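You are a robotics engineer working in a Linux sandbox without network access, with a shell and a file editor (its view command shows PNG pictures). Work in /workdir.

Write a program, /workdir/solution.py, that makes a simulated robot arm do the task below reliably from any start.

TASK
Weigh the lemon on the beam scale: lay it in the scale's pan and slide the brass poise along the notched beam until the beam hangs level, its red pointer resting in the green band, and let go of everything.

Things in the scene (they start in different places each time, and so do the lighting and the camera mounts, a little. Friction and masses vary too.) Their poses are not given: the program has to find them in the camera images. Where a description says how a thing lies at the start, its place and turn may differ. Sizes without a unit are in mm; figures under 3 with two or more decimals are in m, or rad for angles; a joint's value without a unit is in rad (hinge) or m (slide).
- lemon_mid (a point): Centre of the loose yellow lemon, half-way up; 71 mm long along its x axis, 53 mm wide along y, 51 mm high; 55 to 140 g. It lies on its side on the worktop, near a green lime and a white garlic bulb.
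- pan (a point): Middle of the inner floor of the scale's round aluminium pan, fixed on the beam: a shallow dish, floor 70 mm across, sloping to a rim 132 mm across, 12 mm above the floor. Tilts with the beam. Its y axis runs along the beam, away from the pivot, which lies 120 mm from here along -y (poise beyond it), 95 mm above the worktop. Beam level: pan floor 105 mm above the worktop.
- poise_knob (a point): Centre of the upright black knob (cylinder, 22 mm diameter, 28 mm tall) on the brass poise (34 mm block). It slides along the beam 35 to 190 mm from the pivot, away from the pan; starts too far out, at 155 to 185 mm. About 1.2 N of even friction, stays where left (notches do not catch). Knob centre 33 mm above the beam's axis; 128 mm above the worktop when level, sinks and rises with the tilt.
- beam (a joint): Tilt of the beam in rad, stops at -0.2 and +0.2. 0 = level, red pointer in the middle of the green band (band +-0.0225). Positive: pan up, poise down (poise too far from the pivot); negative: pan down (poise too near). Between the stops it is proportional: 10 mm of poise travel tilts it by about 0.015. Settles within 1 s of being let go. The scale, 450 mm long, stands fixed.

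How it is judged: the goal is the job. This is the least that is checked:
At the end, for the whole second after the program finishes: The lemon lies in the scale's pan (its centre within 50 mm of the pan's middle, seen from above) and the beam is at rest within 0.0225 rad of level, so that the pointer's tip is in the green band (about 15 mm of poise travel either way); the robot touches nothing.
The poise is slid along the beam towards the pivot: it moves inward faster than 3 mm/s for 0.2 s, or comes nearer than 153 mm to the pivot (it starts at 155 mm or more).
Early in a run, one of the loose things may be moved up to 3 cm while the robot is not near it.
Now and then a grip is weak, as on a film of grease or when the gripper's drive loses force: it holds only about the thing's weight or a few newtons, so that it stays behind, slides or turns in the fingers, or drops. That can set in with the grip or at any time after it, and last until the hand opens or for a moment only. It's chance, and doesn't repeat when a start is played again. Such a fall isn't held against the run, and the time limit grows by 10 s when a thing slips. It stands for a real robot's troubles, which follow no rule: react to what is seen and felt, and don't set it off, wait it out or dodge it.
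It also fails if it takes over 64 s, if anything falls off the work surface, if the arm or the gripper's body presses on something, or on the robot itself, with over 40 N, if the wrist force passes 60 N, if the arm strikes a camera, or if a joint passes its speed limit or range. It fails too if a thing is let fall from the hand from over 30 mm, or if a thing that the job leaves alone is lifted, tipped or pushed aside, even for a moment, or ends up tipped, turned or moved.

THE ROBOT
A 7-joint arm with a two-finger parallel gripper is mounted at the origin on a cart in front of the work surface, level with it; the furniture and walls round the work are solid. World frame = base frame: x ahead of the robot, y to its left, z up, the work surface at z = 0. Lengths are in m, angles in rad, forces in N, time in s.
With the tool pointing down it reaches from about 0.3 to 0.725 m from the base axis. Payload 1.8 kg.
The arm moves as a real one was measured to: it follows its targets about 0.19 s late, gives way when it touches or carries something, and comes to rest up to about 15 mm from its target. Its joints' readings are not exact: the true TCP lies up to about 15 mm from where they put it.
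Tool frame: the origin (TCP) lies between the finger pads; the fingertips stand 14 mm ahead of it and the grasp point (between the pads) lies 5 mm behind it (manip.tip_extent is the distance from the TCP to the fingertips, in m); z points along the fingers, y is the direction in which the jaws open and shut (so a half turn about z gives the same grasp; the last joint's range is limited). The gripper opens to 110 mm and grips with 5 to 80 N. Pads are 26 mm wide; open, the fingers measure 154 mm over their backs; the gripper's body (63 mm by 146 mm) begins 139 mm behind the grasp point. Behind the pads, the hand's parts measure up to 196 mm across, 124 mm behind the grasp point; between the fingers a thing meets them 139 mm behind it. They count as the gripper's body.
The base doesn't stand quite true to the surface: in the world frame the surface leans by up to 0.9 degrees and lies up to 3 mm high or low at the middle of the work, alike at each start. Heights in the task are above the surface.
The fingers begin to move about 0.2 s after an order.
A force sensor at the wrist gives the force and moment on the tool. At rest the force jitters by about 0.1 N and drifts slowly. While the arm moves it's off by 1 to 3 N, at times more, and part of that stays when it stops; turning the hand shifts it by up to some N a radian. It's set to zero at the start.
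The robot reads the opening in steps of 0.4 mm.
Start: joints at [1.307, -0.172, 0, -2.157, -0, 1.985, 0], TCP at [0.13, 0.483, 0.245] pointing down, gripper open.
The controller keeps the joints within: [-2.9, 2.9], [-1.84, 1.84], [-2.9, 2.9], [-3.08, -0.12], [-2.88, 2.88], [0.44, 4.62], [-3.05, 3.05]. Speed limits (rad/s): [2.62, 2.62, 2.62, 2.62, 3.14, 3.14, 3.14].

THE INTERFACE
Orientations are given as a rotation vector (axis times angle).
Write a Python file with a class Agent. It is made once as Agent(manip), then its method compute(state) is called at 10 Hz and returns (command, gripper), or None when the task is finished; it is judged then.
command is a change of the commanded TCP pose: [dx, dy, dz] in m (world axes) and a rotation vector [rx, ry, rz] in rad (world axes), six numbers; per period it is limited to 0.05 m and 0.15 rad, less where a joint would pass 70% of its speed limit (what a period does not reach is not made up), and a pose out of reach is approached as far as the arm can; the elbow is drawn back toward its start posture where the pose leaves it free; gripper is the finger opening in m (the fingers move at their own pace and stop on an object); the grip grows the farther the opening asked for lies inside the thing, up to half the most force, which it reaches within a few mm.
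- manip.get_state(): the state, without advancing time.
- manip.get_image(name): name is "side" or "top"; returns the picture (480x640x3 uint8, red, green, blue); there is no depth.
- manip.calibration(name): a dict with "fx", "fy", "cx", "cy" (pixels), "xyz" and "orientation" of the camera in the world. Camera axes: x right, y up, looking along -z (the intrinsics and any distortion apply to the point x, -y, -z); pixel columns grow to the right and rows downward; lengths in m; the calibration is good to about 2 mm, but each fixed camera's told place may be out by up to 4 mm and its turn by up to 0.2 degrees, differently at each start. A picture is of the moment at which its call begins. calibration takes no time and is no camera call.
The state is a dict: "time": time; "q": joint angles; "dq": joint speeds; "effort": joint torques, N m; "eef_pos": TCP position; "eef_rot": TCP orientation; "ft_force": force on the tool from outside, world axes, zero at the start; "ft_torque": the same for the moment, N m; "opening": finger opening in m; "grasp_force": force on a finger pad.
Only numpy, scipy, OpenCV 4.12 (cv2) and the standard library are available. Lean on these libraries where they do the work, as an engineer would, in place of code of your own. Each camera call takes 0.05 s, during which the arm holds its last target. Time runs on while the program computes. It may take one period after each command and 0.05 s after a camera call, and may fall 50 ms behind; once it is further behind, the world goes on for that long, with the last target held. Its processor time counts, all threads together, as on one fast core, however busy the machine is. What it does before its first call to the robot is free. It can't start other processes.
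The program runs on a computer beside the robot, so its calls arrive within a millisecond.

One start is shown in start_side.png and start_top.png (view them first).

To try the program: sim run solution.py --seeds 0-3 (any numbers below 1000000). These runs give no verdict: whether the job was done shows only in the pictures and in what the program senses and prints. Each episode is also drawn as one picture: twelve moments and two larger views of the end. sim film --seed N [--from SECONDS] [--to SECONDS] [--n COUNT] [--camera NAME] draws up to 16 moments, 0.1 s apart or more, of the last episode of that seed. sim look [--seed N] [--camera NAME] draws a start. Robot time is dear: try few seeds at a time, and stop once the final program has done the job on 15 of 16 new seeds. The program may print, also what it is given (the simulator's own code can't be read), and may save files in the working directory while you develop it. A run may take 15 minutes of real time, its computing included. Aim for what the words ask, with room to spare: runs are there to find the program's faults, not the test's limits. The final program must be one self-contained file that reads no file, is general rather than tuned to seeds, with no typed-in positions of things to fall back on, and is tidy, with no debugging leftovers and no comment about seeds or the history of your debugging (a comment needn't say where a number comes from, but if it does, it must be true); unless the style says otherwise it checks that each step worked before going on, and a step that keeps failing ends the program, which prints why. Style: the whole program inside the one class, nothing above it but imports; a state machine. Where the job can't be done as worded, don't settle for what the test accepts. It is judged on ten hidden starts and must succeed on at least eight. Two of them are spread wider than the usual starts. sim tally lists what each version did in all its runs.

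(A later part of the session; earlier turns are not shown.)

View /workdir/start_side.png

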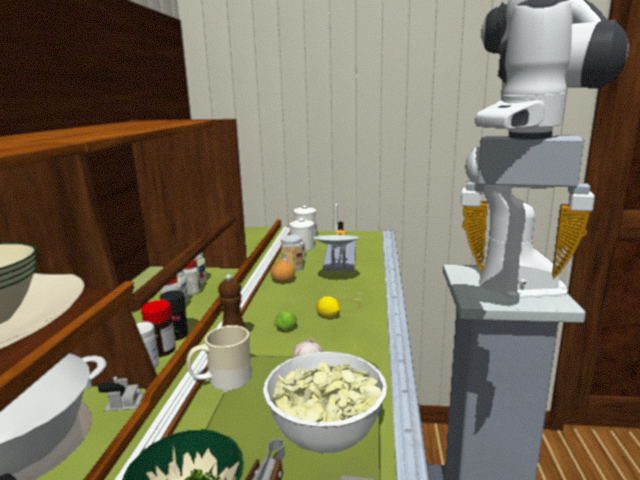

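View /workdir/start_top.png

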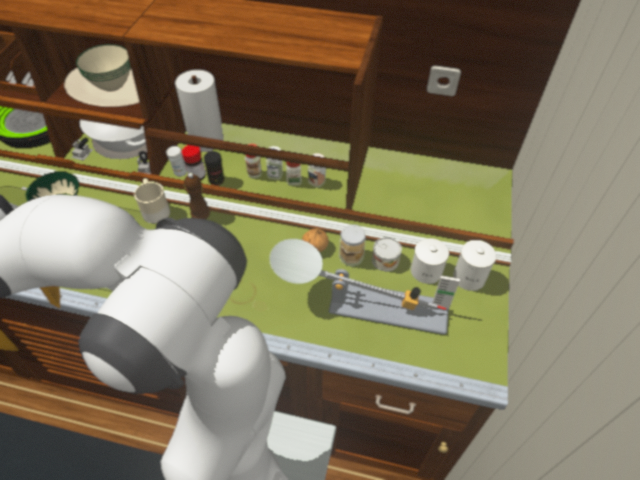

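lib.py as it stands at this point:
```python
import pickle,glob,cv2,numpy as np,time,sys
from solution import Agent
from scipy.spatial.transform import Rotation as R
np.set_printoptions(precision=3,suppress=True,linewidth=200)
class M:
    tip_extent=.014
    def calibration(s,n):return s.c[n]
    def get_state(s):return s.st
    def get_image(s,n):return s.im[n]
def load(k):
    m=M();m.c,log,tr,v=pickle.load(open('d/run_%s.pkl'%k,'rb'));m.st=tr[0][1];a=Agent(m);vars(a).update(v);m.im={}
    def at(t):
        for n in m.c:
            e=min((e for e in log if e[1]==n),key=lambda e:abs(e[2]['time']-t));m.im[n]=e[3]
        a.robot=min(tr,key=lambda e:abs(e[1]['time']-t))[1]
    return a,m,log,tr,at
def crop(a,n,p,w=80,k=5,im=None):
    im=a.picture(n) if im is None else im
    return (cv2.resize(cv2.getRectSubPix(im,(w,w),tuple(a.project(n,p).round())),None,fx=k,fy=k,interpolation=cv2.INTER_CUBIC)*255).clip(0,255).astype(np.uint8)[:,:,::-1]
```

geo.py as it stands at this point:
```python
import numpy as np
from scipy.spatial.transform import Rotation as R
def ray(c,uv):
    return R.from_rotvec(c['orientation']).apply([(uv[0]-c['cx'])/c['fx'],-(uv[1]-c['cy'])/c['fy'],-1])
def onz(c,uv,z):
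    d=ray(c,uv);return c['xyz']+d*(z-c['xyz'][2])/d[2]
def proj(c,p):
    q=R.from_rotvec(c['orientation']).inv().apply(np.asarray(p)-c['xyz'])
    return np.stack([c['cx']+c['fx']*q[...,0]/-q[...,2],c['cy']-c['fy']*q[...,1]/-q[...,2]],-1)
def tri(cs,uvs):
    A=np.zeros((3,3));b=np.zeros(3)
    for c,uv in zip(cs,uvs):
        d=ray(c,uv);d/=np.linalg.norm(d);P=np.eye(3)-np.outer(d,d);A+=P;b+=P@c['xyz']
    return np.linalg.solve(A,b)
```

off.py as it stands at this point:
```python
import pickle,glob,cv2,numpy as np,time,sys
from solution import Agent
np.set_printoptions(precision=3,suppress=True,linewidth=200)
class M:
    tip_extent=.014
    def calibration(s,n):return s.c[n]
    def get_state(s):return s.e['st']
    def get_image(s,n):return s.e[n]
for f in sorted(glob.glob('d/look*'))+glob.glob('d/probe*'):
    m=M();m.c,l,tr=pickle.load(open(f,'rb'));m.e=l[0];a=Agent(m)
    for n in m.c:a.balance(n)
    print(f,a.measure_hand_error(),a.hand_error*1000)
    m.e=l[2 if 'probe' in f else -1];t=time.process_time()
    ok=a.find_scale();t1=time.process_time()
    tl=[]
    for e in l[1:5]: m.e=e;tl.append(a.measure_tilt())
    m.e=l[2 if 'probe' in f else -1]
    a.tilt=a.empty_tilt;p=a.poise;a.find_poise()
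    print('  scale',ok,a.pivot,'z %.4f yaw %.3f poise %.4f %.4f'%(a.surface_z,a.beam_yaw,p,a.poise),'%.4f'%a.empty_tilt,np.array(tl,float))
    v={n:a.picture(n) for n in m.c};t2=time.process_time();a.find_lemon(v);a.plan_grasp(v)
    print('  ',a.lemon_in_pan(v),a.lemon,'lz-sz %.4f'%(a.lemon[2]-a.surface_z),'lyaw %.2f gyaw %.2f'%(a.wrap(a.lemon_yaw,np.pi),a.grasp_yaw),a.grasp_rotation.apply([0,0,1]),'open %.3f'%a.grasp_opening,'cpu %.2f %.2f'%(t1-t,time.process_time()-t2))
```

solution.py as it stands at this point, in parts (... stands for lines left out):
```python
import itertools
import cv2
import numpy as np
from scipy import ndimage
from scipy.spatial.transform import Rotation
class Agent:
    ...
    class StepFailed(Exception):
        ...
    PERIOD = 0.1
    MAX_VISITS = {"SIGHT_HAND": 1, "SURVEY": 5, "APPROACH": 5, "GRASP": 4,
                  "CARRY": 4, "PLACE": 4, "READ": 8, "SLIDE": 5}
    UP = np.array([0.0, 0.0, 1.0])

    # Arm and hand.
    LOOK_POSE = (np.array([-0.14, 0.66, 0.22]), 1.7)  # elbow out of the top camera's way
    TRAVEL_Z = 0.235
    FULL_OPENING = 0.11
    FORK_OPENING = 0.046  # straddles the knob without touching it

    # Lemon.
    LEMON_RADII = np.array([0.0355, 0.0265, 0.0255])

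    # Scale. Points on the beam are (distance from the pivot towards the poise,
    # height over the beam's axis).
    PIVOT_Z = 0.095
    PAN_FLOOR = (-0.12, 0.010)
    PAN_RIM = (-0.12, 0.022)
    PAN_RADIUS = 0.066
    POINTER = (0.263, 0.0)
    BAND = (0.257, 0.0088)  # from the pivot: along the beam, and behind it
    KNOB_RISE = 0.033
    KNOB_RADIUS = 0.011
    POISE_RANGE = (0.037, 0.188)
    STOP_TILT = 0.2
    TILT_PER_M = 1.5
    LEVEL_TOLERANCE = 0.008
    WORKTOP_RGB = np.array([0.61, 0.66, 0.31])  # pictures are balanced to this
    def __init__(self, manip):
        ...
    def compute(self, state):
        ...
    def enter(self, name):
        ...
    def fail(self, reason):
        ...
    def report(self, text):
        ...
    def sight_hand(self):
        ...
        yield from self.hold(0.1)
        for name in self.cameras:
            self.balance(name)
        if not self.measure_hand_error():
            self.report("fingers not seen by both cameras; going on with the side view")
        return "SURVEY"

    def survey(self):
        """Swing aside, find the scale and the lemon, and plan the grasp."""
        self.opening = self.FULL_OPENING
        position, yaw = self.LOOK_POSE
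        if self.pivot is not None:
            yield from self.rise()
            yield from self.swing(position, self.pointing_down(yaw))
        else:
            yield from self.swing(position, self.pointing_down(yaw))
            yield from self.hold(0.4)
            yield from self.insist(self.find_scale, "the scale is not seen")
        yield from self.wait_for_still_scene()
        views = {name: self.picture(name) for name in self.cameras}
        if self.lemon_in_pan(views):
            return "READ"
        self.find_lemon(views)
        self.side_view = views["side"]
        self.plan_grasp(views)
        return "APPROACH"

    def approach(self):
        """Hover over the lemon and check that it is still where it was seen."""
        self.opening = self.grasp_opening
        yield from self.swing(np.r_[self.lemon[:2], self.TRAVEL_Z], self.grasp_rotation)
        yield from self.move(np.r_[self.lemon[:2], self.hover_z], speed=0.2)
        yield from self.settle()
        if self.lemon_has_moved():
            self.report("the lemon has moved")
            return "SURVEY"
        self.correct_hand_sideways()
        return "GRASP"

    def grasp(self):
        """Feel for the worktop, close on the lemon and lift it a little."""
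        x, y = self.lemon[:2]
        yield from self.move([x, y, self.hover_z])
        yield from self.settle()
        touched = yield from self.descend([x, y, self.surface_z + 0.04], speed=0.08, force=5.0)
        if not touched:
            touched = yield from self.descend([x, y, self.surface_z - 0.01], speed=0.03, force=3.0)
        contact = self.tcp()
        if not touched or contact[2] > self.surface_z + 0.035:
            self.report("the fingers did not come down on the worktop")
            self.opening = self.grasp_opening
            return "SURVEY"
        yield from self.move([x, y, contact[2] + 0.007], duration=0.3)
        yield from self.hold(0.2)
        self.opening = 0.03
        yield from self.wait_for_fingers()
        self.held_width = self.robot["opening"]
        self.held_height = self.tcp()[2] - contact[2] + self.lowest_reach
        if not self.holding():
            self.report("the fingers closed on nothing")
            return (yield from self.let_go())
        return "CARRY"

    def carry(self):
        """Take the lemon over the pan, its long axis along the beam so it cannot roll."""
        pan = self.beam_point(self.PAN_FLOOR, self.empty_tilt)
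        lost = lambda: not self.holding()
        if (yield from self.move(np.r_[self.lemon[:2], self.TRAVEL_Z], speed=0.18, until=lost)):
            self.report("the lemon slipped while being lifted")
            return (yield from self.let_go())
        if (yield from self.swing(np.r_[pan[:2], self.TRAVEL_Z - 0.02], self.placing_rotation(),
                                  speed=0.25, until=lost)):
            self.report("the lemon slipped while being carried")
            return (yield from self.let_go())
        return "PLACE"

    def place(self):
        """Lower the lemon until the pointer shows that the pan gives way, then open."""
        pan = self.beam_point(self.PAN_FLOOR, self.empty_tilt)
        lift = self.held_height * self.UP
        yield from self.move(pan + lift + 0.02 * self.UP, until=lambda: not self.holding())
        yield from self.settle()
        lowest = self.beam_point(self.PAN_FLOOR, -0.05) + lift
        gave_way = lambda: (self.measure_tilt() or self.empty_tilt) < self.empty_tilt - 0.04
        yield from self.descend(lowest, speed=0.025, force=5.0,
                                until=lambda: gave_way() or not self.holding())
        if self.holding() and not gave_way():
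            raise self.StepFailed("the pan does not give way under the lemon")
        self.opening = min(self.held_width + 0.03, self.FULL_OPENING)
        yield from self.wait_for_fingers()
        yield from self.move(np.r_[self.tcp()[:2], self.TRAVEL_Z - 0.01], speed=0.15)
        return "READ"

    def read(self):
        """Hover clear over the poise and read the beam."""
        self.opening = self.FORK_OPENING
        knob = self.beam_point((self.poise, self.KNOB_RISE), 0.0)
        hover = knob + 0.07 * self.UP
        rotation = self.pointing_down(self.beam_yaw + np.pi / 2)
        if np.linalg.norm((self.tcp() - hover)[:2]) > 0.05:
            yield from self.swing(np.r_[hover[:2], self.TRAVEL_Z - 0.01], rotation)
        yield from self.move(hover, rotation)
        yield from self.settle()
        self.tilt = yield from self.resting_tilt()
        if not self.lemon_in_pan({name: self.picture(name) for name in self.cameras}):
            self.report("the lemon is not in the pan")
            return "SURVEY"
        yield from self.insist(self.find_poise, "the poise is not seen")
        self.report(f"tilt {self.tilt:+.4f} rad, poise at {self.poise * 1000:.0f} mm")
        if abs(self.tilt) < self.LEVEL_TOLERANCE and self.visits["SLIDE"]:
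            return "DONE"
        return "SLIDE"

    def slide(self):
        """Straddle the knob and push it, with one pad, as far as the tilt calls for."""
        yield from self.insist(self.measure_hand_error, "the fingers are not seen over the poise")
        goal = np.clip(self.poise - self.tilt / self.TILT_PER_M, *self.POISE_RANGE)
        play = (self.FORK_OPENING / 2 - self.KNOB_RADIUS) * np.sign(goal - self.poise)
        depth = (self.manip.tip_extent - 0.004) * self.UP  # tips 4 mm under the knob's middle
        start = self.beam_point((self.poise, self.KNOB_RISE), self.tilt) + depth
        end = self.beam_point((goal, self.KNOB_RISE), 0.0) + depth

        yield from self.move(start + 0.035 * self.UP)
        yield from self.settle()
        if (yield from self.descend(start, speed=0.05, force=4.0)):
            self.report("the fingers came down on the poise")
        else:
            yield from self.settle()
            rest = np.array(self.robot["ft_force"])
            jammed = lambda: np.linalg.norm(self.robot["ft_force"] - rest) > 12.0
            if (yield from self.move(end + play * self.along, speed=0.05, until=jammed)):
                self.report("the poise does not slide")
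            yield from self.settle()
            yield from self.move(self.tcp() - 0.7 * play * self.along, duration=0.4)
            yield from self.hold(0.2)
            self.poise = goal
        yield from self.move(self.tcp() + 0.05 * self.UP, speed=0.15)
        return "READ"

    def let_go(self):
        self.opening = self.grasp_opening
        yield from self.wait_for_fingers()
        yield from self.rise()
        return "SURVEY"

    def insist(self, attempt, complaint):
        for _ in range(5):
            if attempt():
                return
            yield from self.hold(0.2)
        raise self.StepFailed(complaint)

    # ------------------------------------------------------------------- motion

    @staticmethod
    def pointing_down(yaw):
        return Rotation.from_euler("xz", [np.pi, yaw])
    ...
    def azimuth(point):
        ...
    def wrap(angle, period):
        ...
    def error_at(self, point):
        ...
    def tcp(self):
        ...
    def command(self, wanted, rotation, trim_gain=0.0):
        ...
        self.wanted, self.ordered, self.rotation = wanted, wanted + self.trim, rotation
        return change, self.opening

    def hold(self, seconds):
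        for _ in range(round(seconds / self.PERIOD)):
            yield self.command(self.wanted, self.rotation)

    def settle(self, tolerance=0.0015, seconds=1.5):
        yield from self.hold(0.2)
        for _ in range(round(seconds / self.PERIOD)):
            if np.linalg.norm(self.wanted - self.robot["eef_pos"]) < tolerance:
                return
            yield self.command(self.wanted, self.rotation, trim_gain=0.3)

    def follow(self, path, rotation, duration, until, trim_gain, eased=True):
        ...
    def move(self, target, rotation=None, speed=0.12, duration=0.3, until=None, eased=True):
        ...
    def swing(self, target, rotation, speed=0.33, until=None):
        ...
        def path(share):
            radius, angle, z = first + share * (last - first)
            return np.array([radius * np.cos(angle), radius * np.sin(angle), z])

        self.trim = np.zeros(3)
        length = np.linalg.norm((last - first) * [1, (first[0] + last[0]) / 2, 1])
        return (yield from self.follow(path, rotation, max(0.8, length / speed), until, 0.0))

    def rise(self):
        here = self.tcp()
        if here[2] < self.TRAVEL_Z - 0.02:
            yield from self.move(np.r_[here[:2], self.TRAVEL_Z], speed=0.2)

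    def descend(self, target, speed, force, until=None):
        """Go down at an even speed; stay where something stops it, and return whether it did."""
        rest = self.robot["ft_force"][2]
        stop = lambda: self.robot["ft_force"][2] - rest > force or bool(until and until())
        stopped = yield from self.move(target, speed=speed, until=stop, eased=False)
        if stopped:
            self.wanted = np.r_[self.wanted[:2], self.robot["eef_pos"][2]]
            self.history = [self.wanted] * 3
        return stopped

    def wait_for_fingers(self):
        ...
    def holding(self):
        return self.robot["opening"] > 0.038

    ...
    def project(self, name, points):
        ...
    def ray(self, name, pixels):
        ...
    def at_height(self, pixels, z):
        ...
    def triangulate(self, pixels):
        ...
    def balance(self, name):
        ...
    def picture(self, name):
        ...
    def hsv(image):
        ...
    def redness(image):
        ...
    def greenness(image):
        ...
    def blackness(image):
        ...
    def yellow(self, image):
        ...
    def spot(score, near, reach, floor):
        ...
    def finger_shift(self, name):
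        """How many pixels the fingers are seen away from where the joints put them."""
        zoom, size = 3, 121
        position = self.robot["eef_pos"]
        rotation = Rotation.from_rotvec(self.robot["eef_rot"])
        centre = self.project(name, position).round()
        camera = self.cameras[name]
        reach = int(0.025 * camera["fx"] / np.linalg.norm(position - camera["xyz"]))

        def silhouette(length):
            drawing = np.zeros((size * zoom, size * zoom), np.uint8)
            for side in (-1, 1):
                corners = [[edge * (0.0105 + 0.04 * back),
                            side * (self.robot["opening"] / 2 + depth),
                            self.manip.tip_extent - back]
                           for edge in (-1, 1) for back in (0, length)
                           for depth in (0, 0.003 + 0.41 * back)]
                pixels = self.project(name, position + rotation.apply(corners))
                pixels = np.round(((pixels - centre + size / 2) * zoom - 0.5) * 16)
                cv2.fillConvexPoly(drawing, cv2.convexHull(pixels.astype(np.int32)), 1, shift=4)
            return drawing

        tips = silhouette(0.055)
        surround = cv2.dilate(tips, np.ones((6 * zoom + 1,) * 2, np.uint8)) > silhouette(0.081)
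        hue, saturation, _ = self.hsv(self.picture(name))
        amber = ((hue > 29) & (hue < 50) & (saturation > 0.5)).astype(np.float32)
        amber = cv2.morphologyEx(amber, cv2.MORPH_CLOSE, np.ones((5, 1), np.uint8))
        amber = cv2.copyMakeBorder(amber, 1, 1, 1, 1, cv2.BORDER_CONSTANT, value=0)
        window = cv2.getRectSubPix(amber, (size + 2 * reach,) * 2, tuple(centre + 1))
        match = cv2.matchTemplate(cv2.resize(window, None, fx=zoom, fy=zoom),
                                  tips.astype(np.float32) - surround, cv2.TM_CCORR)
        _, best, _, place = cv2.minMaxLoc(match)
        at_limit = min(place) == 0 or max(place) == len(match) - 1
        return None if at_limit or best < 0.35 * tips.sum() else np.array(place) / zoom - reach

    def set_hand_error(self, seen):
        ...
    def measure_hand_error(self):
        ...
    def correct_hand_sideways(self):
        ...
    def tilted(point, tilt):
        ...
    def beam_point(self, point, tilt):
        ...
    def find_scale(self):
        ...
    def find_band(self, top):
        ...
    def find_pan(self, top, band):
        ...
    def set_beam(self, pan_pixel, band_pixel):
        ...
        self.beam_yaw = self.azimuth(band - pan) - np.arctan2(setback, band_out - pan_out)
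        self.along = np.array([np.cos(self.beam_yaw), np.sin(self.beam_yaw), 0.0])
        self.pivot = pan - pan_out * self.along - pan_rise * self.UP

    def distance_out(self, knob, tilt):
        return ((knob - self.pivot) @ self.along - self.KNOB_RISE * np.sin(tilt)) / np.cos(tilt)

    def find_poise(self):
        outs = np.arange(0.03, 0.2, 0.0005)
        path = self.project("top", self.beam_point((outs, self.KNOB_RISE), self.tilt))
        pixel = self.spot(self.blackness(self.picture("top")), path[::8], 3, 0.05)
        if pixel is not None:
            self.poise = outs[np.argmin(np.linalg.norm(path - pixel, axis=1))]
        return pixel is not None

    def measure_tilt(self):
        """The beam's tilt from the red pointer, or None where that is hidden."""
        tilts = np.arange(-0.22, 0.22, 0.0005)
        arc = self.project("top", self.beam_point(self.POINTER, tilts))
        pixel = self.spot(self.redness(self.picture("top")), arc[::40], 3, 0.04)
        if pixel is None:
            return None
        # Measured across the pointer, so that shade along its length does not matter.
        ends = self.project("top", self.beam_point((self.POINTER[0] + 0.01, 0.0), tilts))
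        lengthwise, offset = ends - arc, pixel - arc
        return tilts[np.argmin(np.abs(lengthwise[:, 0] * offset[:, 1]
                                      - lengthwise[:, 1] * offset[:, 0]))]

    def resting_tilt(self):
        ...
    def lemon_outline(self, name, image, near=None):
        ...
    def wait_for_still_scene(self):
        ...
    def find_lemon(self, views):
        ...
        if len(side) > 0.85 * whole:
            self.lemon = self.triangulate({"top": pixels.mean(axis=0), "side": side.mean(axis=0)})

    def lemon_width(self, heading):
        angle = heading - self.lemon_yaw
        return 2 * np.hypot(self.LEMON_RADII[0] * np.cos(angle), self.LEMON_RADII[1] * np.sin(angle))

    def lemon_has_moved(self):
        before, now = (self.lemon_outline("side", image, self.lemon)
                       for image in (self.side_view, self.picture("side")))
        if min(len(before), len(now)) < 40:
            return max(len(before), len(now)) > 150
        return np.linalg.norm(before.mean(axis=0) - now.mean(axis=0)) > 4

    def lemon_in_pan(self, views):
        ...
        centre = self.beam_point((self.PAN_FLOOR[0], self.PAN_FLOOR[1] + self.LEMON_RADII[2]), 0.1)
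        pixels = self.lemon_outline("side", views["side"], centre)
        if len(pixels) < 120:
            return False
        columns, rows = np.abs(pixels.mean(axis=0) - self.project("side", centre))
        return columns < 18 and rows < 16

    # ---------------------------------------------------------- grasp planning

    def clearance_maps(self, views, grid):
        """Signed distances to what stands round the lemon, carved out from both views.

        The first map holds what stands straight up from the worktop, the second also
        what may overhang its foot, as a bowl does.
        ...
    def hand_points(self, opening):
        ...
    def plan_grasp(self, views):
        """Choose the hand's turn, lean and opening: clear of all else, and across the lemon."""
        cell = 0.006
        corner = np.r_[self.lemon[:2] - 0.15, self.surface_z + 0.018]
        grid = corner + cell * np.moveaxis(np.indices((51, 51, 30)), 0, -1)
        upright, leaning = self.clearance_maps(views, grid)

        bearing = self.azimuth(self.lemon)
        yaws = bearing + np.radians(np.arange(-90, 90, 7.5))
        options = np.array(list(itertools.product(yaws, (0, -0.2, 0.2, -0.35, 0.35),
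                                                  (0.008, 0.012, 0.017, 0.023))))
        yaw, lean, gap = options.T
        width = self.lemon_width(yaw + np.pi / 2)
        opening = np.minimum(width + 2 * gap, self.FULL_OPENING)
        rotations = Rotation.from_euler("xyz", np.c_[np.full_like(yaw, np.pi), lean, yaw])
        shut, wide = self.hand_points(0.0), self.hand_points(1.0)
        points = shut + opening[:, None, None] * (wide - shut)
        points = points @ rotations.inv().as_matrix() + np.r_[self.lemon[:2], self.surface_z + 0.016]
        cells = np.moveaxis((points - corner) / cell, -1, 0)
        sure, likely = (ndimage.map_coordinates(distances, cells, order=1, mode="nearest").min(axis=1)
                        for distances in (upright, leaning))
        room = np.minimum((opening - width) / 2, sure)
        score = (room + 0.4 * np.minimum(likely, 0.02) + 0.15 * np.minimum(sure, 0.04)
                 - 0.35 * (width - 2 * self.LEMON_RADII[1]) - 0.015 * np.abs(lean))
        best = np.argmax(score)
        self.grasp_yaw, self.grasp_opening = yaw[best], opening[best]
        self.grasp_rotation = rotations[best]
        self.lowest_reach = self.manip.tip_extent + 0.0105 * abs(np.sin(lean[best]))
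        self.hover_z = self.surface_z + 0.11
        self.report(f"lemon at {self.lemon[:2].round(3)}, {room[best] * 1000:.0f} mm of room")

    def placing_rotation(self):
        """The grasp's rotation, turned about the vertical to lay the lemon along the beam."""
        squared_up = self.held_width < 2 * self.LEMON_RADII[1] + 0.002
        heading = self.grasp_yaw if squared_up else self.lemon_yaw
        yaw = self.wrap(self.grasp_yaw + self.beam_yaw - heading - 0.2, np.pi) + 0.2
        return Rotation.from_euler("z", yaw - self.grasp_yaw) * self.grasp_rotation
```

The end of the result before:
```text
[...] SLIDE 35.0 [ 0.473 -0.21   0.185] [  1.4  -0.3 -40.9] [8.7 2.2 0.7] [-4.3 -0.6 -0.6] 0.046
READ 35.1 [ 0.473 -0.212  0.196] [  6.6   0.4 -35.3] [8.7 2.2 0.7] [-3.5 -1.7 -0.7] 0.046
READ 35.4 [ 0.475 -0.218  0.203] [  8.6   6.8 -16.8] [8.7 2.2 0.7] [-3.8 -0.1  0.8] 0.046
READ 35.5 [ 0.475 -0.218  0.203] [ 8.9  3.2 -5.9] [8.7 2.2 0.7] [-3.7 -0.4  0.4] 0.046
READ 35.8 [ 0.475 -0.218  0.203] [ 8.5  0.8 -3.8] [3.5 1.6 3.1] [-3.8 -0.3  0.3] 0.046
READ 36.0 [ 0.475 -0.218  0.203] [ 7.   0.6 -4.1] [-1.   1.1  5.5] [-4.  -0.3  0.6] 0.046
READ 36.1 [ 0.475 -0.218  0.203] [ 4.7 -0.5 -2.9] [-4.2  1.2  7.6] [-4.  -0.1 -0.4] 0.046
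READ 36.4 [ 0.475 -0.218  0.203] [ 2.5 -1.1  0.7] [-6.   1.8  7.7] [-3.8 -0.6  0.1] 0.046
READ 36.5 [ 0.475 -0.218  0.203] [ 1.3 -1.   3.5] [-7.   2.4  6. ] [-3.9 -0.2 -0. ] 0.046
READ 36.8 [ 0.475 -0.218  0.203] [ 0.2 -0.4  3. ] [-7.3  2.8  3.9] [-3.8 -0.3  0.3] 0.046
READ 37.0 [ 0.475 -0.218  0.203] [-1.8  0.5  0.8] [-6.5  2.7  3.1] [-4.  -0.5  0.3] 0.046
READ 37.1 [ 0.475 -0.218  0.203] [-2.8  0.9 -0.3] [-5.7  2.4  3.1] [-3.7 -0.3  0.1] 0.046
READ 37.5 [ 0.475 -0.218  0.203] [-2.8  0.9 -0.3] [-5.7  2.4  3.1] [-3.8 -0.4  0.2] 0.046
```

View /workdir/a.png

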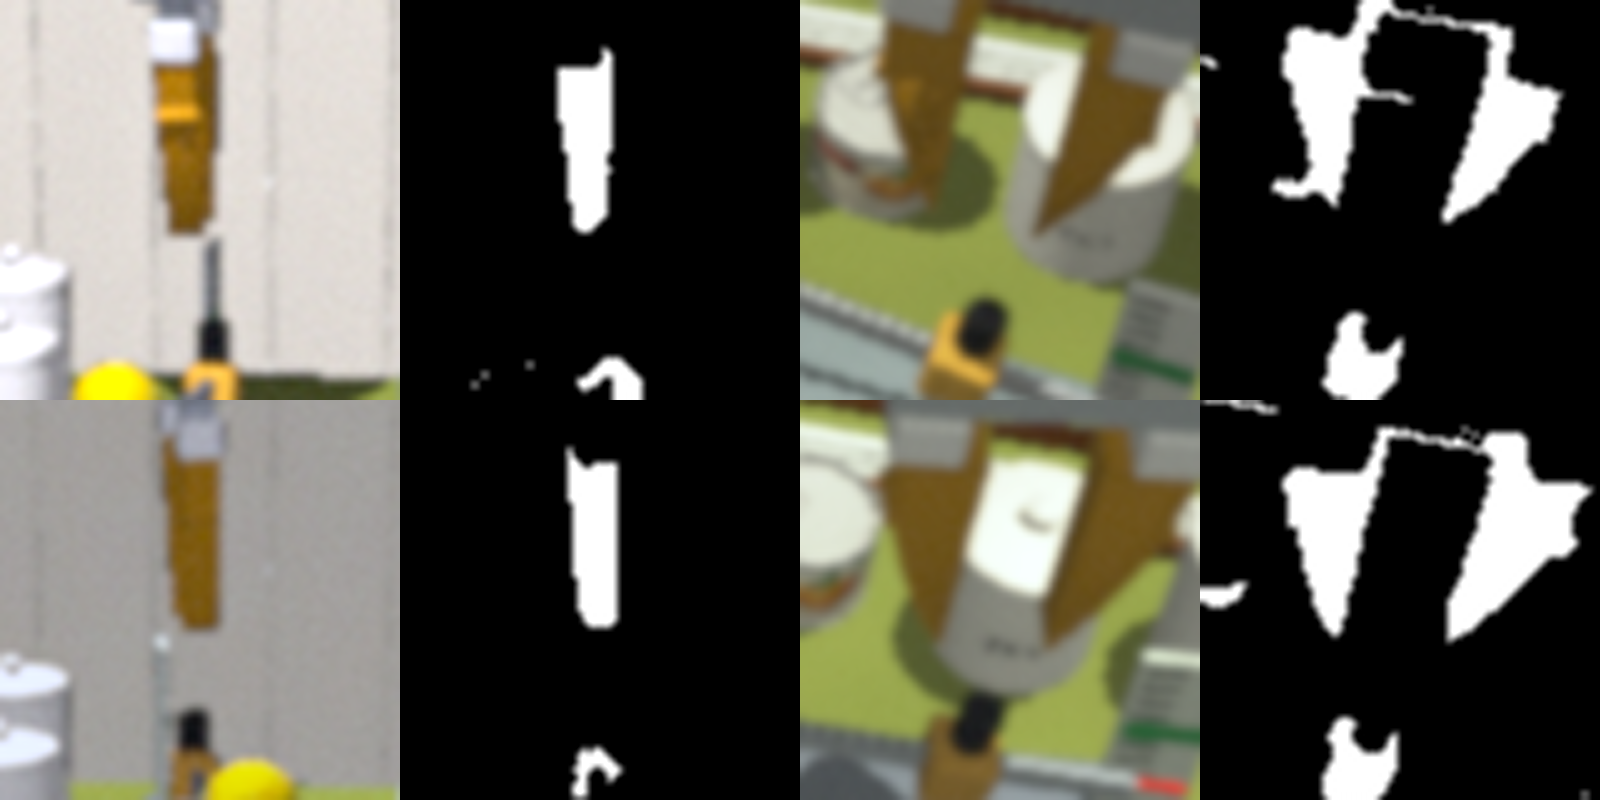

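```bash
cd /workdir; cat > tail2.py <<'E'

Base=Agent
class Agent(Base):
    def survey(s):
        p,y=s.LOOK_POSE
        yield from s.swing(p,s.pointing_down(y)); yield from s.hold(.4)
        s.find_scale();print('empty',s.empty_tilt,'poise',s.poise,'yaw',s.beam_yaw)
        s.opening=0.
        pan=s.beam_point(s.PAN_FLOOR,0.)
        yield from s.swing(np.r_[pan[:2],.23],s.pointing_down(0))
        yield from s.move(pan+[0,0,.02]);yield from s.settle()
        f=s.robot['ft_force'][2];o=[]
        for k in range(30):
            yield from s.move(s.wanted+s.error_at(s.wanted)-[0,0,.002],duration=.1)
            o.append((round(float(s.tcp()[2]),4),round(float(s.measure_tilt() or 9),4),round(float(s.robot['ft_force'][2]-f),1)))
            if o[-1][2]>6:break
        print(o)
        return 'DONE'
E
cat solution.py tail2.py > cal.py; sim run cal.py --seeds 2,6,7 | grep -v drawn
```

```bash
cd /workdir; python3 - <<'E'
from lib import *
a,m,log,tr,at=load('2621851')
for s,st,w,trim,tcp in tr:
  if 30.3<st['time']<34.2 and round(st['time']*10)%3==0: print('%.1f'%st['time'],(trim*1000).round(1),((st['eef_pos']-w)*1000).round(1),st['q'].round(4).tolist())
# tool length from FR3 kinematics
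def fk(q):
    T=np.eye(4)
    for (a_,d,al),t in zip([(0,.333,0),(0,0,-np.pi/2),(0,.316,np.pi/2),(.0825,0,np.pi/2),(-.0825,.384,-np.pi/2),(0,0,np.pi/2),(.088,0,np.pi/2)],q):
        A=np.eye(4);A[:3,:3]=(R.from_euler('x',al)*R.from_euler('z',t)).as_matrix();A[:3,3]=[a_,-d*np.sin(al),d*np.cos(al)];T=T@A
    return T
st=tr[0][1];print(fk(st['q'])[:3,3]-st['eef_pos'])
at(0)
from geo import *
S={'fx': 463.668, 'fy': 463.668, 'cx': 321.21, 'cy': 240.369, 'xyz': np.array([0.3556858 , 1.25366814, 0.50973453]), 'orientation': np.array([ 0.13439437, -1.80978837, -2.46352684])}
T={'fx': 524.4977, 'fy': 524.4977, 'cx': 312.152, 'cy': 246.395, 'xyz': np.array([-0.26445792, -0.20186477,  1.13344362]), 'orientation': np.array([ 0.57569873, -0.44597866, -1.23598342])}
print('shelf corner',tri([S,T],[(236,119),(368,58)]))
rows=[]
for t in (19.5,21.4,26.3,37.5):
  at(t);rows.append(np.vstack([crop(a,n,a.beam_point(a.PAN_FLOOR,0)) for n in m.c]))
cv2.imwrite('a.png',np.hstack(rows))
E
```

View /workdir/a.png

```text
seed 2: ran (12.15 s)
  peaks (forces smoothed over 0.04 s; joint_speed as a share of its limit): {'wrist_N': 9.92, 'joint_speed': 0.37}
  printed:
    empty 0.20900000000000038 poise 0.17186303919769683 yaw -1.6698955595007412
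    [(0.1164, 0.051, 0.0), (0.116, 0.048, 0.1), (0.1146, 0.0375, 0.2), (0.1128, 0.0245, 0.9), (0.111, 0.011, 0.4), (0.1093, -0.001, 0.5), (0.1076, -0.014, 0.5), (0.106, -0.026, 0.7), (0.1044, -0.039, 1.1), (0.1027, -0.056, 1.1), (0.1011, -0.0695, 1.0), (0.0994, -0.083, 1.2), (0.0978, -0.096, 1.5), (0.0961, -0.1085, 1.5), (0.0943, -0.1205, 1.8), (0.0925, -0.1345, 1.8), (0.0907, -0.149, 2.3), (0.089, -0.1625, 2.1), (0.0872, -0.1755, 2.1), (0.0856, -0.189, 3.3), (0.0853, -0.189, 5.9), (0.0853, -0.189, 6.4)]
seed 6: ran (12.4 s)
  peaks (forces smoothed over 0.04 s; joint_speed as a share of its limit): {'wrist_N': 8.8, 'joint_speed': 0.36}
  printed:
    empty 0.21100000000000038 poise 0.1839881130911142 yaw -1.5760338217214767
    [(0.1259, 0.12, 0.0), (0.1255, 0.1175, -0.0), (0.1242, 0.1065, 0.2), (0.1224, 0.092, 0.4), (0.1206, 0.0775, 0.3), (0.119, 0.064, 0.5), (0.1174, 0.0525, 0.8), (0.1158, 0.0385, 0.8), (0.1142, 0.026, 1.2), (0.1126, 0.013, 1.0), (0.1109, 0.0005, 1.2), (0.1093, -0.0135, 1.3), (0.1076, -0.0265, 1.4), (0.1059, -0.042, 1.4), (0.1041, -0.062, 1.8), (0.1022, -0.0775, 1.8), (0.1005, -0.0925, 1.9), (0.0987, -0.1065, 2.0), (0.0969, -0.119, 2.7), (0.0952, -0.132, 2.5), (0.0935, -0.1465, 2.6), (0.0918, -0.161, 3.0), (0.09, -0.174, 2.9), (0.0883, -0.188, 3.4), (0.0879, -0.189, 7.2)]
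seed 7: ran (11.05 s)
  peaks (forces smoothed over 0.04 s; joint_speed as a share of its limit): {'wrist_N': 10.94, 'joint_speed': 0.35}
  printed:
      0.1 s SIGHT_HAND: fingers not seen by both cameras; going on with the side view
    empty 0.19800000000000037 poise 0.16307342697683033 yaw -1.6232661455491353
    [(0.1253, 0.0225, 0.0), (0.1243, 0.0145, 0.1), (0.1227, 0.003, 0.4), (0.1209, -0.0105, 0.7), (0.1192, -0.0235, 0.5), (0.1175, -0.0375, 0.9), (0.1159, -0.055, 0.6), (0.1143, -0.0695, 0.8), (0.1127, -0.0825, 1.2), (0.111, -0.0965, 0.8), (0.1094, -0.1075, 0.7), (0.1077, -0.1195, 1.3), (0.1061, -0.132, 1.6), (0.1044, -0.146, 1.6), (0.1026, -0.16, 1.8), (0.1009, -0.1735, 1.4), (0.0991, -0.1875, 1.8), (0.0986, -0.1895, 5.5), (0.0986, -0.189, 6.0), (0.0985, -0.1895, 7.1)]
3 run
```

```text
30.6 [ 9.7 -3.   0.4] [ 0.5 -2.6 -1.2] [-0.5134, 0.1703, -0.0361, -2.0668, -0.0047, 2.2273, -0.7182]
30.6 [ 9.6 -3.   0.4] [ 1.6 -5.9 -1.5] [-0.5142, 0.1711, -0.0351, -2.0651, -0.0047, 2.2273, -0.7182]
31.1 [ 5.2 -0.3  2.1] [ 11.1 -23.8  -7.2] [-0.5145, 0.1705, -0.0164, -2.0656, -0.0047, 2.2273, -0.7052]
31.2 [3.3 1.  2.9] [ 12.4 -26.6  -8.3] [-0.5145, 0.1655, -0.0101, -2.0714, -0.0047, 2.2273, -0.6979]
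31.8 [-5.7  7.7  3.9] [ 11.  -22.4  -2.1] [-0.4889, 0.0773, 0.0178, -2.1534, -0.0047, 2.2273, -0.6464]
31.9 [-7.1  7.8  3.4] [  9.3 -18.9  -1.2] [-0.4815, 0.0569, 0.0233, -2.1738, -0.0047, 2.2273, -0.6341]
32.4 [-7.   6.8  1.6] [-2.7 -5.2 -0.4] [-0.4575, -0.0141, 0.0373, -2.2505, -0.0047, 2.2279, -0.5946]
32.5 [-7.   6.8  1.6] [-3.6 -2.5 -0. ] [-0.4542, -0.0201, 0.0382, -2.2569, -0.0047, 2.2284, -0.5902]
33.0 [-2.4  6.5  1.3] [-3.8  0.4  0.2] [-0.4494, -0.0245, 0.0384, -2.2618, -0.0047, 2.2295, -0.5843]
33.0 [-1.3  6.4  1.3] [-3.7  0.6  0.2] [-0.4488, -0.0245, 0.0384, -2.2618, -0.0047, 2.2295, -0.5834]
33.5 [3.8 4.6 1. ] [-3.3  1.4  0.2] [-0.4471, -0.0245, 0.0384, -2.2618, -0.0047, 2.2295, -0.5802]
33.6 [4.8 4.2 0.9] [-3.3  1.5  0.2] [-0.447, -0.0245, 0.0384, -2.2618, -0.0047, 2.2295, -0.5799]
34.1 [8.7 2.2 0.7] [-2.6  2.6  0.2] [-0.4452, -0.0237, 0.0371, -2.2608, -0.0047, 2.2295, -0.5793]
[0.    0.    0.334]
shelf corner [ 0.764 -0.041  0.476]
```

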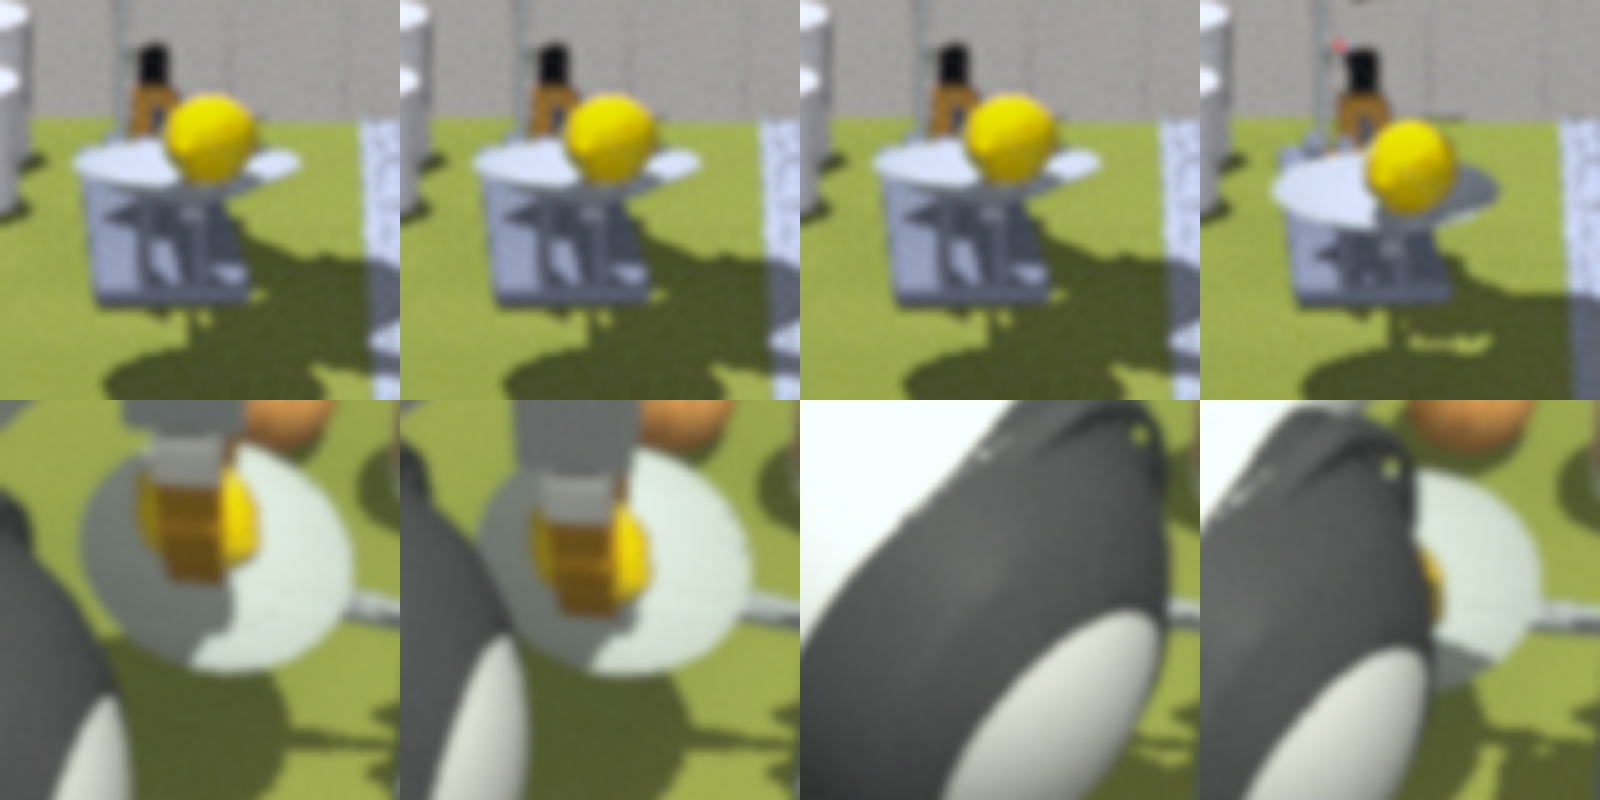

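```bash
cd /workdir; python3 - <<'E'
s=open('solution.py').read()
def rep(a,b):
    global s
    assert s.count(a)==1,(s.count(a),a); s=s.replace(a,b)
def between(a,b,new):
    global s
    i=s.index(a);j=s.index(b,i);s=s[:i]+new+s[j:]
rep("(0.257, 0.0088)","(0.257, 0.0108)")
rep("    TRAVEL_Z = 0.235\n","""    TRAVEL_Z = 0.225
    TRAVEL_RADIUS = 0.69  # well within reach at that height
    FRICTION_PLAY = 0.008  # how far joint friction holds the hand back, radially
""")
rep("    FORK_OPENING","    GRIP_OPENING = 0.02\n    FORK_OPENING")
between("    def survey(self):","    def insist",'''    def survey(self):
        """Swing aside, find the scale and the lemon, and plan the grasp."""
        position, yaw = self.LOOK_POSE
        yield from self.rise()
        self.opening = self.FULL_OPENING
        yield from self.swing(position, self.pointing_down(yaw))
        yield from self.hold(0.3)
        if self.visits["SURVEY"] == 1:
            yield from self.insist(self.find_scale, "the scale is not seen")
        yield from self.wait_for_still_scene()
        views = {name: self.picture(name) for name in self.cameras}
        if self.lemon_in_pan(views["side"]):
            return "READ"
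        self.find_lemon(views)
        self.side_view = views["side"]
        self.plan_grasp(views)
        return "APPROACH"

    def approach(self):
        """Hover over the lemon and check that it is still where it was seen."""
        self.opening = self.grasp_opening
        yield from self.swing(self.travel_point(self.lemon), self.grasp_rotation)
        yield from self.move(np.r_[self.lemon[:2], self.hover_z], speed=0.2)
        yield from self.hold(0.4)
        if self.lemon_has_moved(if_hidden=False):
            self.report("the lemon has moved")
            return "SURVEY"
        self.correct_hand_sideways()
        return "GRASP"

    def grasp(self):
        """Feel for the worktop beside the lemon, then close on it."""
        x, y = self.lemon[:2]
        self.take_up_friction(+1)
        yield from self.move([x, y, self.hover_z - 0.015])
        yield from self.settle()
        touched = yield from self.descend([x, y, self.surface_z + 0.035], speed=0.07, force=5.0)
        if not touched:
            touched = yield from self.descend([x, y, self.surface_z - 0.02], speed=0.03, force=3.0)
        contact_z = self.tcp()[2]
        if not touched or contact_z > self.surface_z + 0.035:
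            self.report("the fingers did not come down on the worktop")
            return "SURVEY"
        yield from self.move([x, y, contact_z + 0.007])
        self.opening = self.GRIP_OPENING
        yield from self.wait_for_fingers()
        if not self.holding():
            self.report("the fingers closed on nothing")
            yield from self.let_go()
            return "SURVEY"
        self.held_width = self.robot["opening"]
        self.held_height = self.tcp()[2] - contact_z + self.tip_drop
        return "CARRY"

    def carry(self):
        """Take the lemon over the pan, its long axis along the beam so it cannot roll."""
        lost = lambda: not self.holding()
        hover = np.r_[self.lemon[:2], self.hover_z]
        yield from self.move(hover, speed=0.14, until=lost)
        if not lost():
            yield from self.move(self.travel_point(self.lemon), speed=0.2, until=lost)
        if lost():
            self.report("the lemon slipped while being lifted")
            self.opening = self.grasp_opening
            yield from self.move(hover)
            yield from self.wait_for_fingers()
            yield from self.hold(0.4)
            return "SURVEY" if self.lemon_has_moved(if_hidden=True) else "GRASP"
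        pan = self.beam_point(self.PAN_FLOOR, self.empty_tilt)
        yield from self.swing(self.travel_point(pan), self.placing_rotation(), speed=0.25, until=lost)
        if lost():
            self.report("the lemon slipped while being carried")
            return "SURVEY"
        return "PLACE"

    def place(self):
        """Lower the lemon until the pointer shows that the pan gives way, then open."""
        lost = lambda: not self.holding()
        gave_way = lambda: (self.measure_tilt() or self.empty_tilt) < self.empty_tilt - 0.04
        lift = self.held_height * self.UP
        self.take_up_friction(+1)
        yield from self.move(self.beam_point(self.PAN_FLOOR, self.empty_tilt) + lift + 0.015 * self.UP,
                             speed=0.08, until=lost)
        yield from self.hold(0.2)
        yield from self.descend(self.beam_point(self.PAN_FLOOR, -0.1) + lift, speed=0.03, force=5.0,
                                until=lambda: lost() or gave_way())
        if not lost() and not gave_way():
            raise self.StepFailed("the pan does not give way under the lemon")
        self.opening = min(self.held_width + 0.035, self.FULL_OPENING)
        yield from self.wait_for_fingers()
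        yield from self.rise()
        return "READ"

    def read(self):
        """Hover clear over the poise, read the beam and check on the lemon."""
        self.opening = self.FORK_OPENING
        hover = self.beam_point((self.poise, self.KNOB_RISE), 0.0) + 0.065 * self.UP
        rotation = self.pointing_down(self.beam_yaw + np.pi / 2)
        if np.linalg.norm((self.tcp() - hover)[:2]) > 0.05:
            yield from self.swing(self.travel_point(hover), rotation)
        yield from self.move(hover, rotation)
        yield from self.hold(0.3)
        self.tilt = yield from self.resting_tilt()
        if not self.lemon_in_pan(self.picture("side")):
            self.report("the lemon is not in the pan")
            return "SURVEY"
        self.find_poise()
        self.report(f"tilt {self.tilt:+.4f} rad, poise at {self.poise * 1000:.0f} mm")
        level = abs(self.tilt) < self.LEVEL_TOLERANCE
        return "DONE" if level and self.visits["SLIDE"] else "SLIDE"

    def slide(self):
        """Straddle the knob and push it, with one pad, as far as the tilt calls for."""
        if self.visits["SLIDE"] == 1:
            yield from self.insist(self.measure_hand_error, "the fingers are not seen over the poise")
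        goal = np.clip(self.poise - self.tilt / self.TILT_PER_M, *self.POISE_RANGE)
        play = (self.FORK_OPENING / 2 - self.KNOB_RADIUS) * np.sign(goal - self.poise) * self.along
        depth = (self.manip.tip_extent - 0.004) * self.UP  # tips 4 mm under the knob's middle
        start = self.beam_point((self.poise, self.KNOB_RISE), self.tilt) + depth
        end = self.beam_point((goal, self.KNOB_RISE), 0.0) + depth + play

        self.take_up_friction(+1)
        yield from self.move(start + 0.028 * self.UP)
        yield from self.settle()
        if (yield from self.descend(start, speed=0.05, force=4.0)):
            self.report("the fingers came down on the poise")
        else:
            yield from self.hold(0.2)
            rest = np.array(self.robot["ft_force"])
            jammed = lambda: np.linalg.norm(self.robot["ft_force"] - rest) > 12.0
            self.take_up_friction(np.sign(play[:2] @ start[:2]))
            if (yield from self.move(end, speed=0.04, duration=0.8, until=jammed)):
                self.report("the poise does not slide")
            yield from self.hold(0.4)
            self.poise = self.distance_out(self.tcp() - play, 0.0)
            yield from self.move(self.tcp() - 0.8 * play)
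            yield from self.hold(0.1)
        yield from self.move(self.tcp() + 0.04 * self.UP, speed=0.15)
        return "READ"

    def let_go(self):
        self.opening = self.grasp_opening
        yield from self.wait_for_fingers()

''')
between("    def rise(self):","    def descend",'''    def travel_point(self, point):
        inward = min(1.0, self.TRAVEL_RADIUS / np.hypot(*point[:2]))
        return np.r_[inward * point[:2], self.TRAVEL_Z]

    def rise(self):
        """Straight up out of the clutter, then on to the travelling height."""
        here = self.tcp()
        if here[2] < 0.1:
            yield from self.move(np.r_[here[:2], 0.12], speed=0.2)
        if here[2] < self.TRAVEL_Z - 0.02:
            yield from self.move(self.travel_point(here), speed=0.17)

    def take_up_friction(self, sign):
        """Lead the hand by the friction's play: +1 before going out or down, -1 before going in."""
        radial = np.r_[self.wanted[:2], 0.0] / np.hypot(*self.wanted[:2])
        self.trim = self.trim + (sign * self.FRICTION_PLAY - self.trim @ radial) * radial

''')
rep("tolerance=0.0015, seconds=1.5","tolerance=0.0025, seconds=1.2")
rep('return self.robot["opening"] > 0.038','return self.robot["opening"] > self.GRIP_OPENING + 0.005')
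between("        surround = cv2.dilate","        amber = cv2.copyMake",'''        margin = np.ones((10 * zoom + 1, 6 * zoom + 1), np.uint8)
        surround = cv2.dilate(tips, margin, anchor=(3 * zoom, 9 * zoom)) > silhouette(0.081)
        image = self.picture(name)
        hue, saturation, _ = self.hsv(image)
        amber = np.clip((image[..., 0] - image[..., 1] - 0.025) / 0.09, 0, 1)
        amber *= (hue > 29) & (saturation > 0.25)
        amber = cv2.morphologyEx(amber, cv2.MORPH_CLOSE, np.ones((5, 1), np.uint8))
''')
between("    def find_poise","    def measure_tilt",'''    def find_poise(self):
        """Update the poise's place; where the arm hides it, it is where it was last pushed."""
        outs = np.arange(0.03, 0.2, 0.0005)
        path = self.project("top", self.beam_point((outs, self.KNOB_RISE), self.tilt))
        image = self.picture("top")
        hue, saturation, value = self.hsv(image)
        brass = ((hue > 30) & (hue < 50) & (saturation > 0.55) & (value > 0.4)).astype(np.uint8)
        # The arm has black parts too; the knob is the black right above the brass.
        over_brass = cv2.dilate(brass, np.ones((15, 9), np.uint8), anchor=(4, 1))
        pixel = self.spot(self.blackness(image) * over_brass, path[::8], 3, 0.05)
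        if pixel is not None:
            self.poise = outs[np.argmin(np.linalg.norm(path - pixel, axis=1))]

''')
between("    def lemon_has_moved","    # ---------------------------------------------------------- grasp planning",'''    def lemon_has_moved(self, if_hidden):
        before, now = (self.lemon_outline("side", image, self.lemon)
                       for image in (self.side_view, self.picture("side")))
        if min(len(before), len(now)) < 60:
            return if_hidden or max(len(before), len(now)) > 150
        return np.linalg.norm(before.mean(axis=0) - now.mean(axis=0)) > 3

    def lemon_in_pan(self, side):
        """Judged from the side, where the arm never hides the pan."""
        centre = self.beam_point((self.PAN_FLOOR[0], self.PAN_FLOOR[1] + self.LEMON_RADII[2]), 0.1)
        pixels = self.lemon_outline("side", side, centre)
        if len(pixels) < 120:
            return False
        columns, rows = np.abs(pixels.mean(axis=0) - self.project("side", centre))
        return columns < 18 and rows < 16

''')
rep("self.lowest_reach","self.tip_drop")
rep("        best = np.argmax(score)\n","""        # The wrist may lean neither towards the shelves ahead nor out of the arm's reach.
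        wrist = self.lemon + rotations.apply([0, 0, -0.33])
        reach = max(np.hypot(*self.lemon[:2]), self.TRAVEL_RADIUS - 0.03)
        score[(wrist[:, 0] > self.lemon[0] + 0.02) | (np.hypot(*wrist.T[:2]) > reach + 0.01)] = -np.inf
        best = np.argmax(score)
""")
rep("self.held_width < 2 * self.LEMON_RADII[1] + 0.002","self.held_width < 2 * self.LEMON_RADII[1] - 0.003  # the pads sink in")
open('solution.py','w').write(s)
E
sed -i 's/a.lemon_in_pan(v)/a.lemon_in_pan(v["side"])/' off.py; python3 off.py
python3 - <<'E'
from lib import *
for k,t in(('2778796',25.1),('2621851',26.6),('2621851',37.5),('2621851',9.9),('2778796',10.1)):
  a,m,log,tr,at=load(k);at(t);print([a.finger_shift(n) for n in m.c],a.measure_hand_error(),a.hand_error*1000)
E
```

```text
d/look_2603318.pkl False [0. 0. 0.]
  scale True [0.511 0.033 0.094] z -0.0008 yaw -1.632 poise 0.1633 0.1640 0.1875 [0.188 0.188 0.188 0.188]
  0.0 s SIGHT_HAND: lemon at [0.433 0.213], 21 mm of room
   False [0.433 0.213 0.024] lz-sz 0.0246 lyaw 1.07 gyaw -0.98 [ 0.11  -0.165 -0.98 ] open 0.110 cpu 0.08 0.16
d/look_2603850.pkl False [0. 0. 0.]
  scale True [0.494 0.057 0.086] z -0.0090 yaw -1.682 poise 0.1688 0.1730 0.2000 [0.199 0.199 0.199 0.199]
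  0.0 s SIGHT_HAND: lemon at [0.511 0.29 ], 21 mm of room
   False [0.511 0.29  0.019] lz-sz 0.0284 lyaw 0.23 gyaw 1.30 [ 0. -0. -1.] open 0.110 cpu 0.07 0.11
d/look_2623597.pkl True [-13.802   6.117  -9.097]
  scale True [ 0.49  -0.103  0.098] z 0.0026 yaw -1.520 poise 0.1573 0.1565 0.1790 [0.18 0.18 0.18 0.18]
  0.0 s SIGHT_HAND: lemon at [0.527 0.481], 23 mm of room
   False [0.527 0.481 0.028] lz-sz 0.0255 lyaw -0.80 gyaw -0.44 [-0. -0. -1.] open 0.102 cpu 0.06 0.10
d/look_2743941.pkl True [ -8.552   4.641 -12.157]
  scale True [ 0.458 -0.028  0.089] z -0.0056 yaw -1.659 poise 0.1682 0.1705 0.1955 [0.195 0.195 0.195 0.195]
  0.0 s SIGHT_HAND: lemon at [0.409 0.248], 23 mm of room
   False [0.409 0.248 0.022] lz-sz 0.0276 lyaw -1.12 gyaw -0.50 [-0. -0. -1.] open 0.106 cpu 0.06 0.11
d/look_2778796.pkl True [  1.482   1.26  -14.077]
  scale True [ 0.5   -0.087  0.085] z -0.0097 yaw -1.678 poise 0.1719 0.1755 0.1985 [0.198 0.198 0.198 0.198]
  0.0 s SIGHT_HAND: lemon at [0.5  0.21], 23 mm of room
   False [0.5   0.21  0.018] lz-sz 0.0281 lyaw 1.56 gyaw 1.58 [ 0.  0. -1.] open 0.099 cpu 0.06 0.09
d/look_2781611.pkl True [ -6.119   6.105 -10.819]
  scale True [ 0.452 -0.052  0.094] z -0.0006 yaw -1.584 poise 0.1839 0.1845 0.2000 [0.2 0.2 0.2 0.2]
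  0.0 s SIGHT_HAND: lemon at [0.608 0.407], 8 mm of room
   False [0.608 0.407 0.025] lz-sz 0.0252 lyaw -1.12 gyaw 0.33 [ 0.188  0.064 -0.98 ] open 0.110 cpu 0.06 0.11
d/look_2845818.pkl True [ -9.782   4.369 -10.776]
  scale True [ 0.432 -0.008  0.089] z -0.0061 yaw -1.693 poise 0.1554 0.1580 0.1835 [0.183 0.183 0.183 0.183]
  0.0 s SIGHT_HAND: lemon at [0.416 0.289], 23 mm of room
   False [0.416 0.289 0.02 ] lz-sz 0.0263 lyaw 0.92 gyaw 0.74 [ 0. -0. -1.] open 0.100 cpu 0.05 0.10
d/look_2868292.pkl True [-9.229  4.55  -7.242]
  scale True [ 0.413 -0.077  0.093] z -0.0021 yaw -1.613 poise 0.1546 0.1550 0.1800 [0.18 0.18 0.18 0.18]
  0.0 s SIGHT_HAND: lemon at [0.501 0.201], 23 mm of room
   False [0.501 0.201 0.023] lz-sz 0.0253 lyaw -0.73 gyaw -1.06 [-0. -0. -1.] open 0.101 cpu 0.07 0.13
d/look_2878322.pkl True [-10.587   5.079  -5.279]
  scale True [ 0.428 -0.05   0.099] z 0.0037 yaw -1.462 poise 0.1806 0.1800 0.2015 [0.202 0.202 0.202 0.202]
  0.0 s SIGHT_HAND: lemon at [0.483 0.298], 23 mm of room
   False [0.483 0.298 0.027] lz-sz 0.0230 lyaw 0.95 gyaw 0.55 [ 0. -0. -1.] open 0.102 cpu 0.06 0.11
d/look_2904617.pkl True [  0.744  -0.305 -10.145]
  scale True [ 0.446 -0.144  0.085] z -0.0102 yaw -1.470 poise 0.1771 0.1795 0.1980 [0.197 0.197 0.198 0.197]
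  0.0 s SIGHT_HAND: lemon at [0.553 0.509], 21 mm of room
   False [0.553 0.509 0.015] lz-sz 0.0255 lyaw 1.25 gyaw -0.70 [ 0.152 -0.127 -0.98 ] open 0.110 cpu 0.06 0.11
d/probe_215171.pkl True [-5.494  6.519 -8.367]
  scale True [ 0.455 -0.125  0.095] z -0.0001 yaw -1.418 poise 0.1643 0.1640 0.1890 [0.189 0.189 0.189 0.189]
  0.0 s SIGHT_HAND: lemon at [0.554 0.477], 22 mm of room
   False [0.554 0.477 0.025] lz-sz 0.0255 lyaw -0.73 gyaw 0.06 [ 0. -0. -1.] open 0.109 cpu 0.04 0.09
[array([-1.,  4.]), array([-3.667,  0.333])] True [ -0.12    8.685 -10.95 ]
[array([1.   , 1.667]), array([-6.,  3.])] True [-10.617   6.665  -4.547]
[array([1.333, 1.333]), array([-5.667,  3.667])] True [-10.733   6.463  -3.705]
[array([5.   , 3.333]), None] False [-12.2     6.443  -3.497]
[array([2., 8.]), None] False [ -3.425   1.493 -13.015]
```

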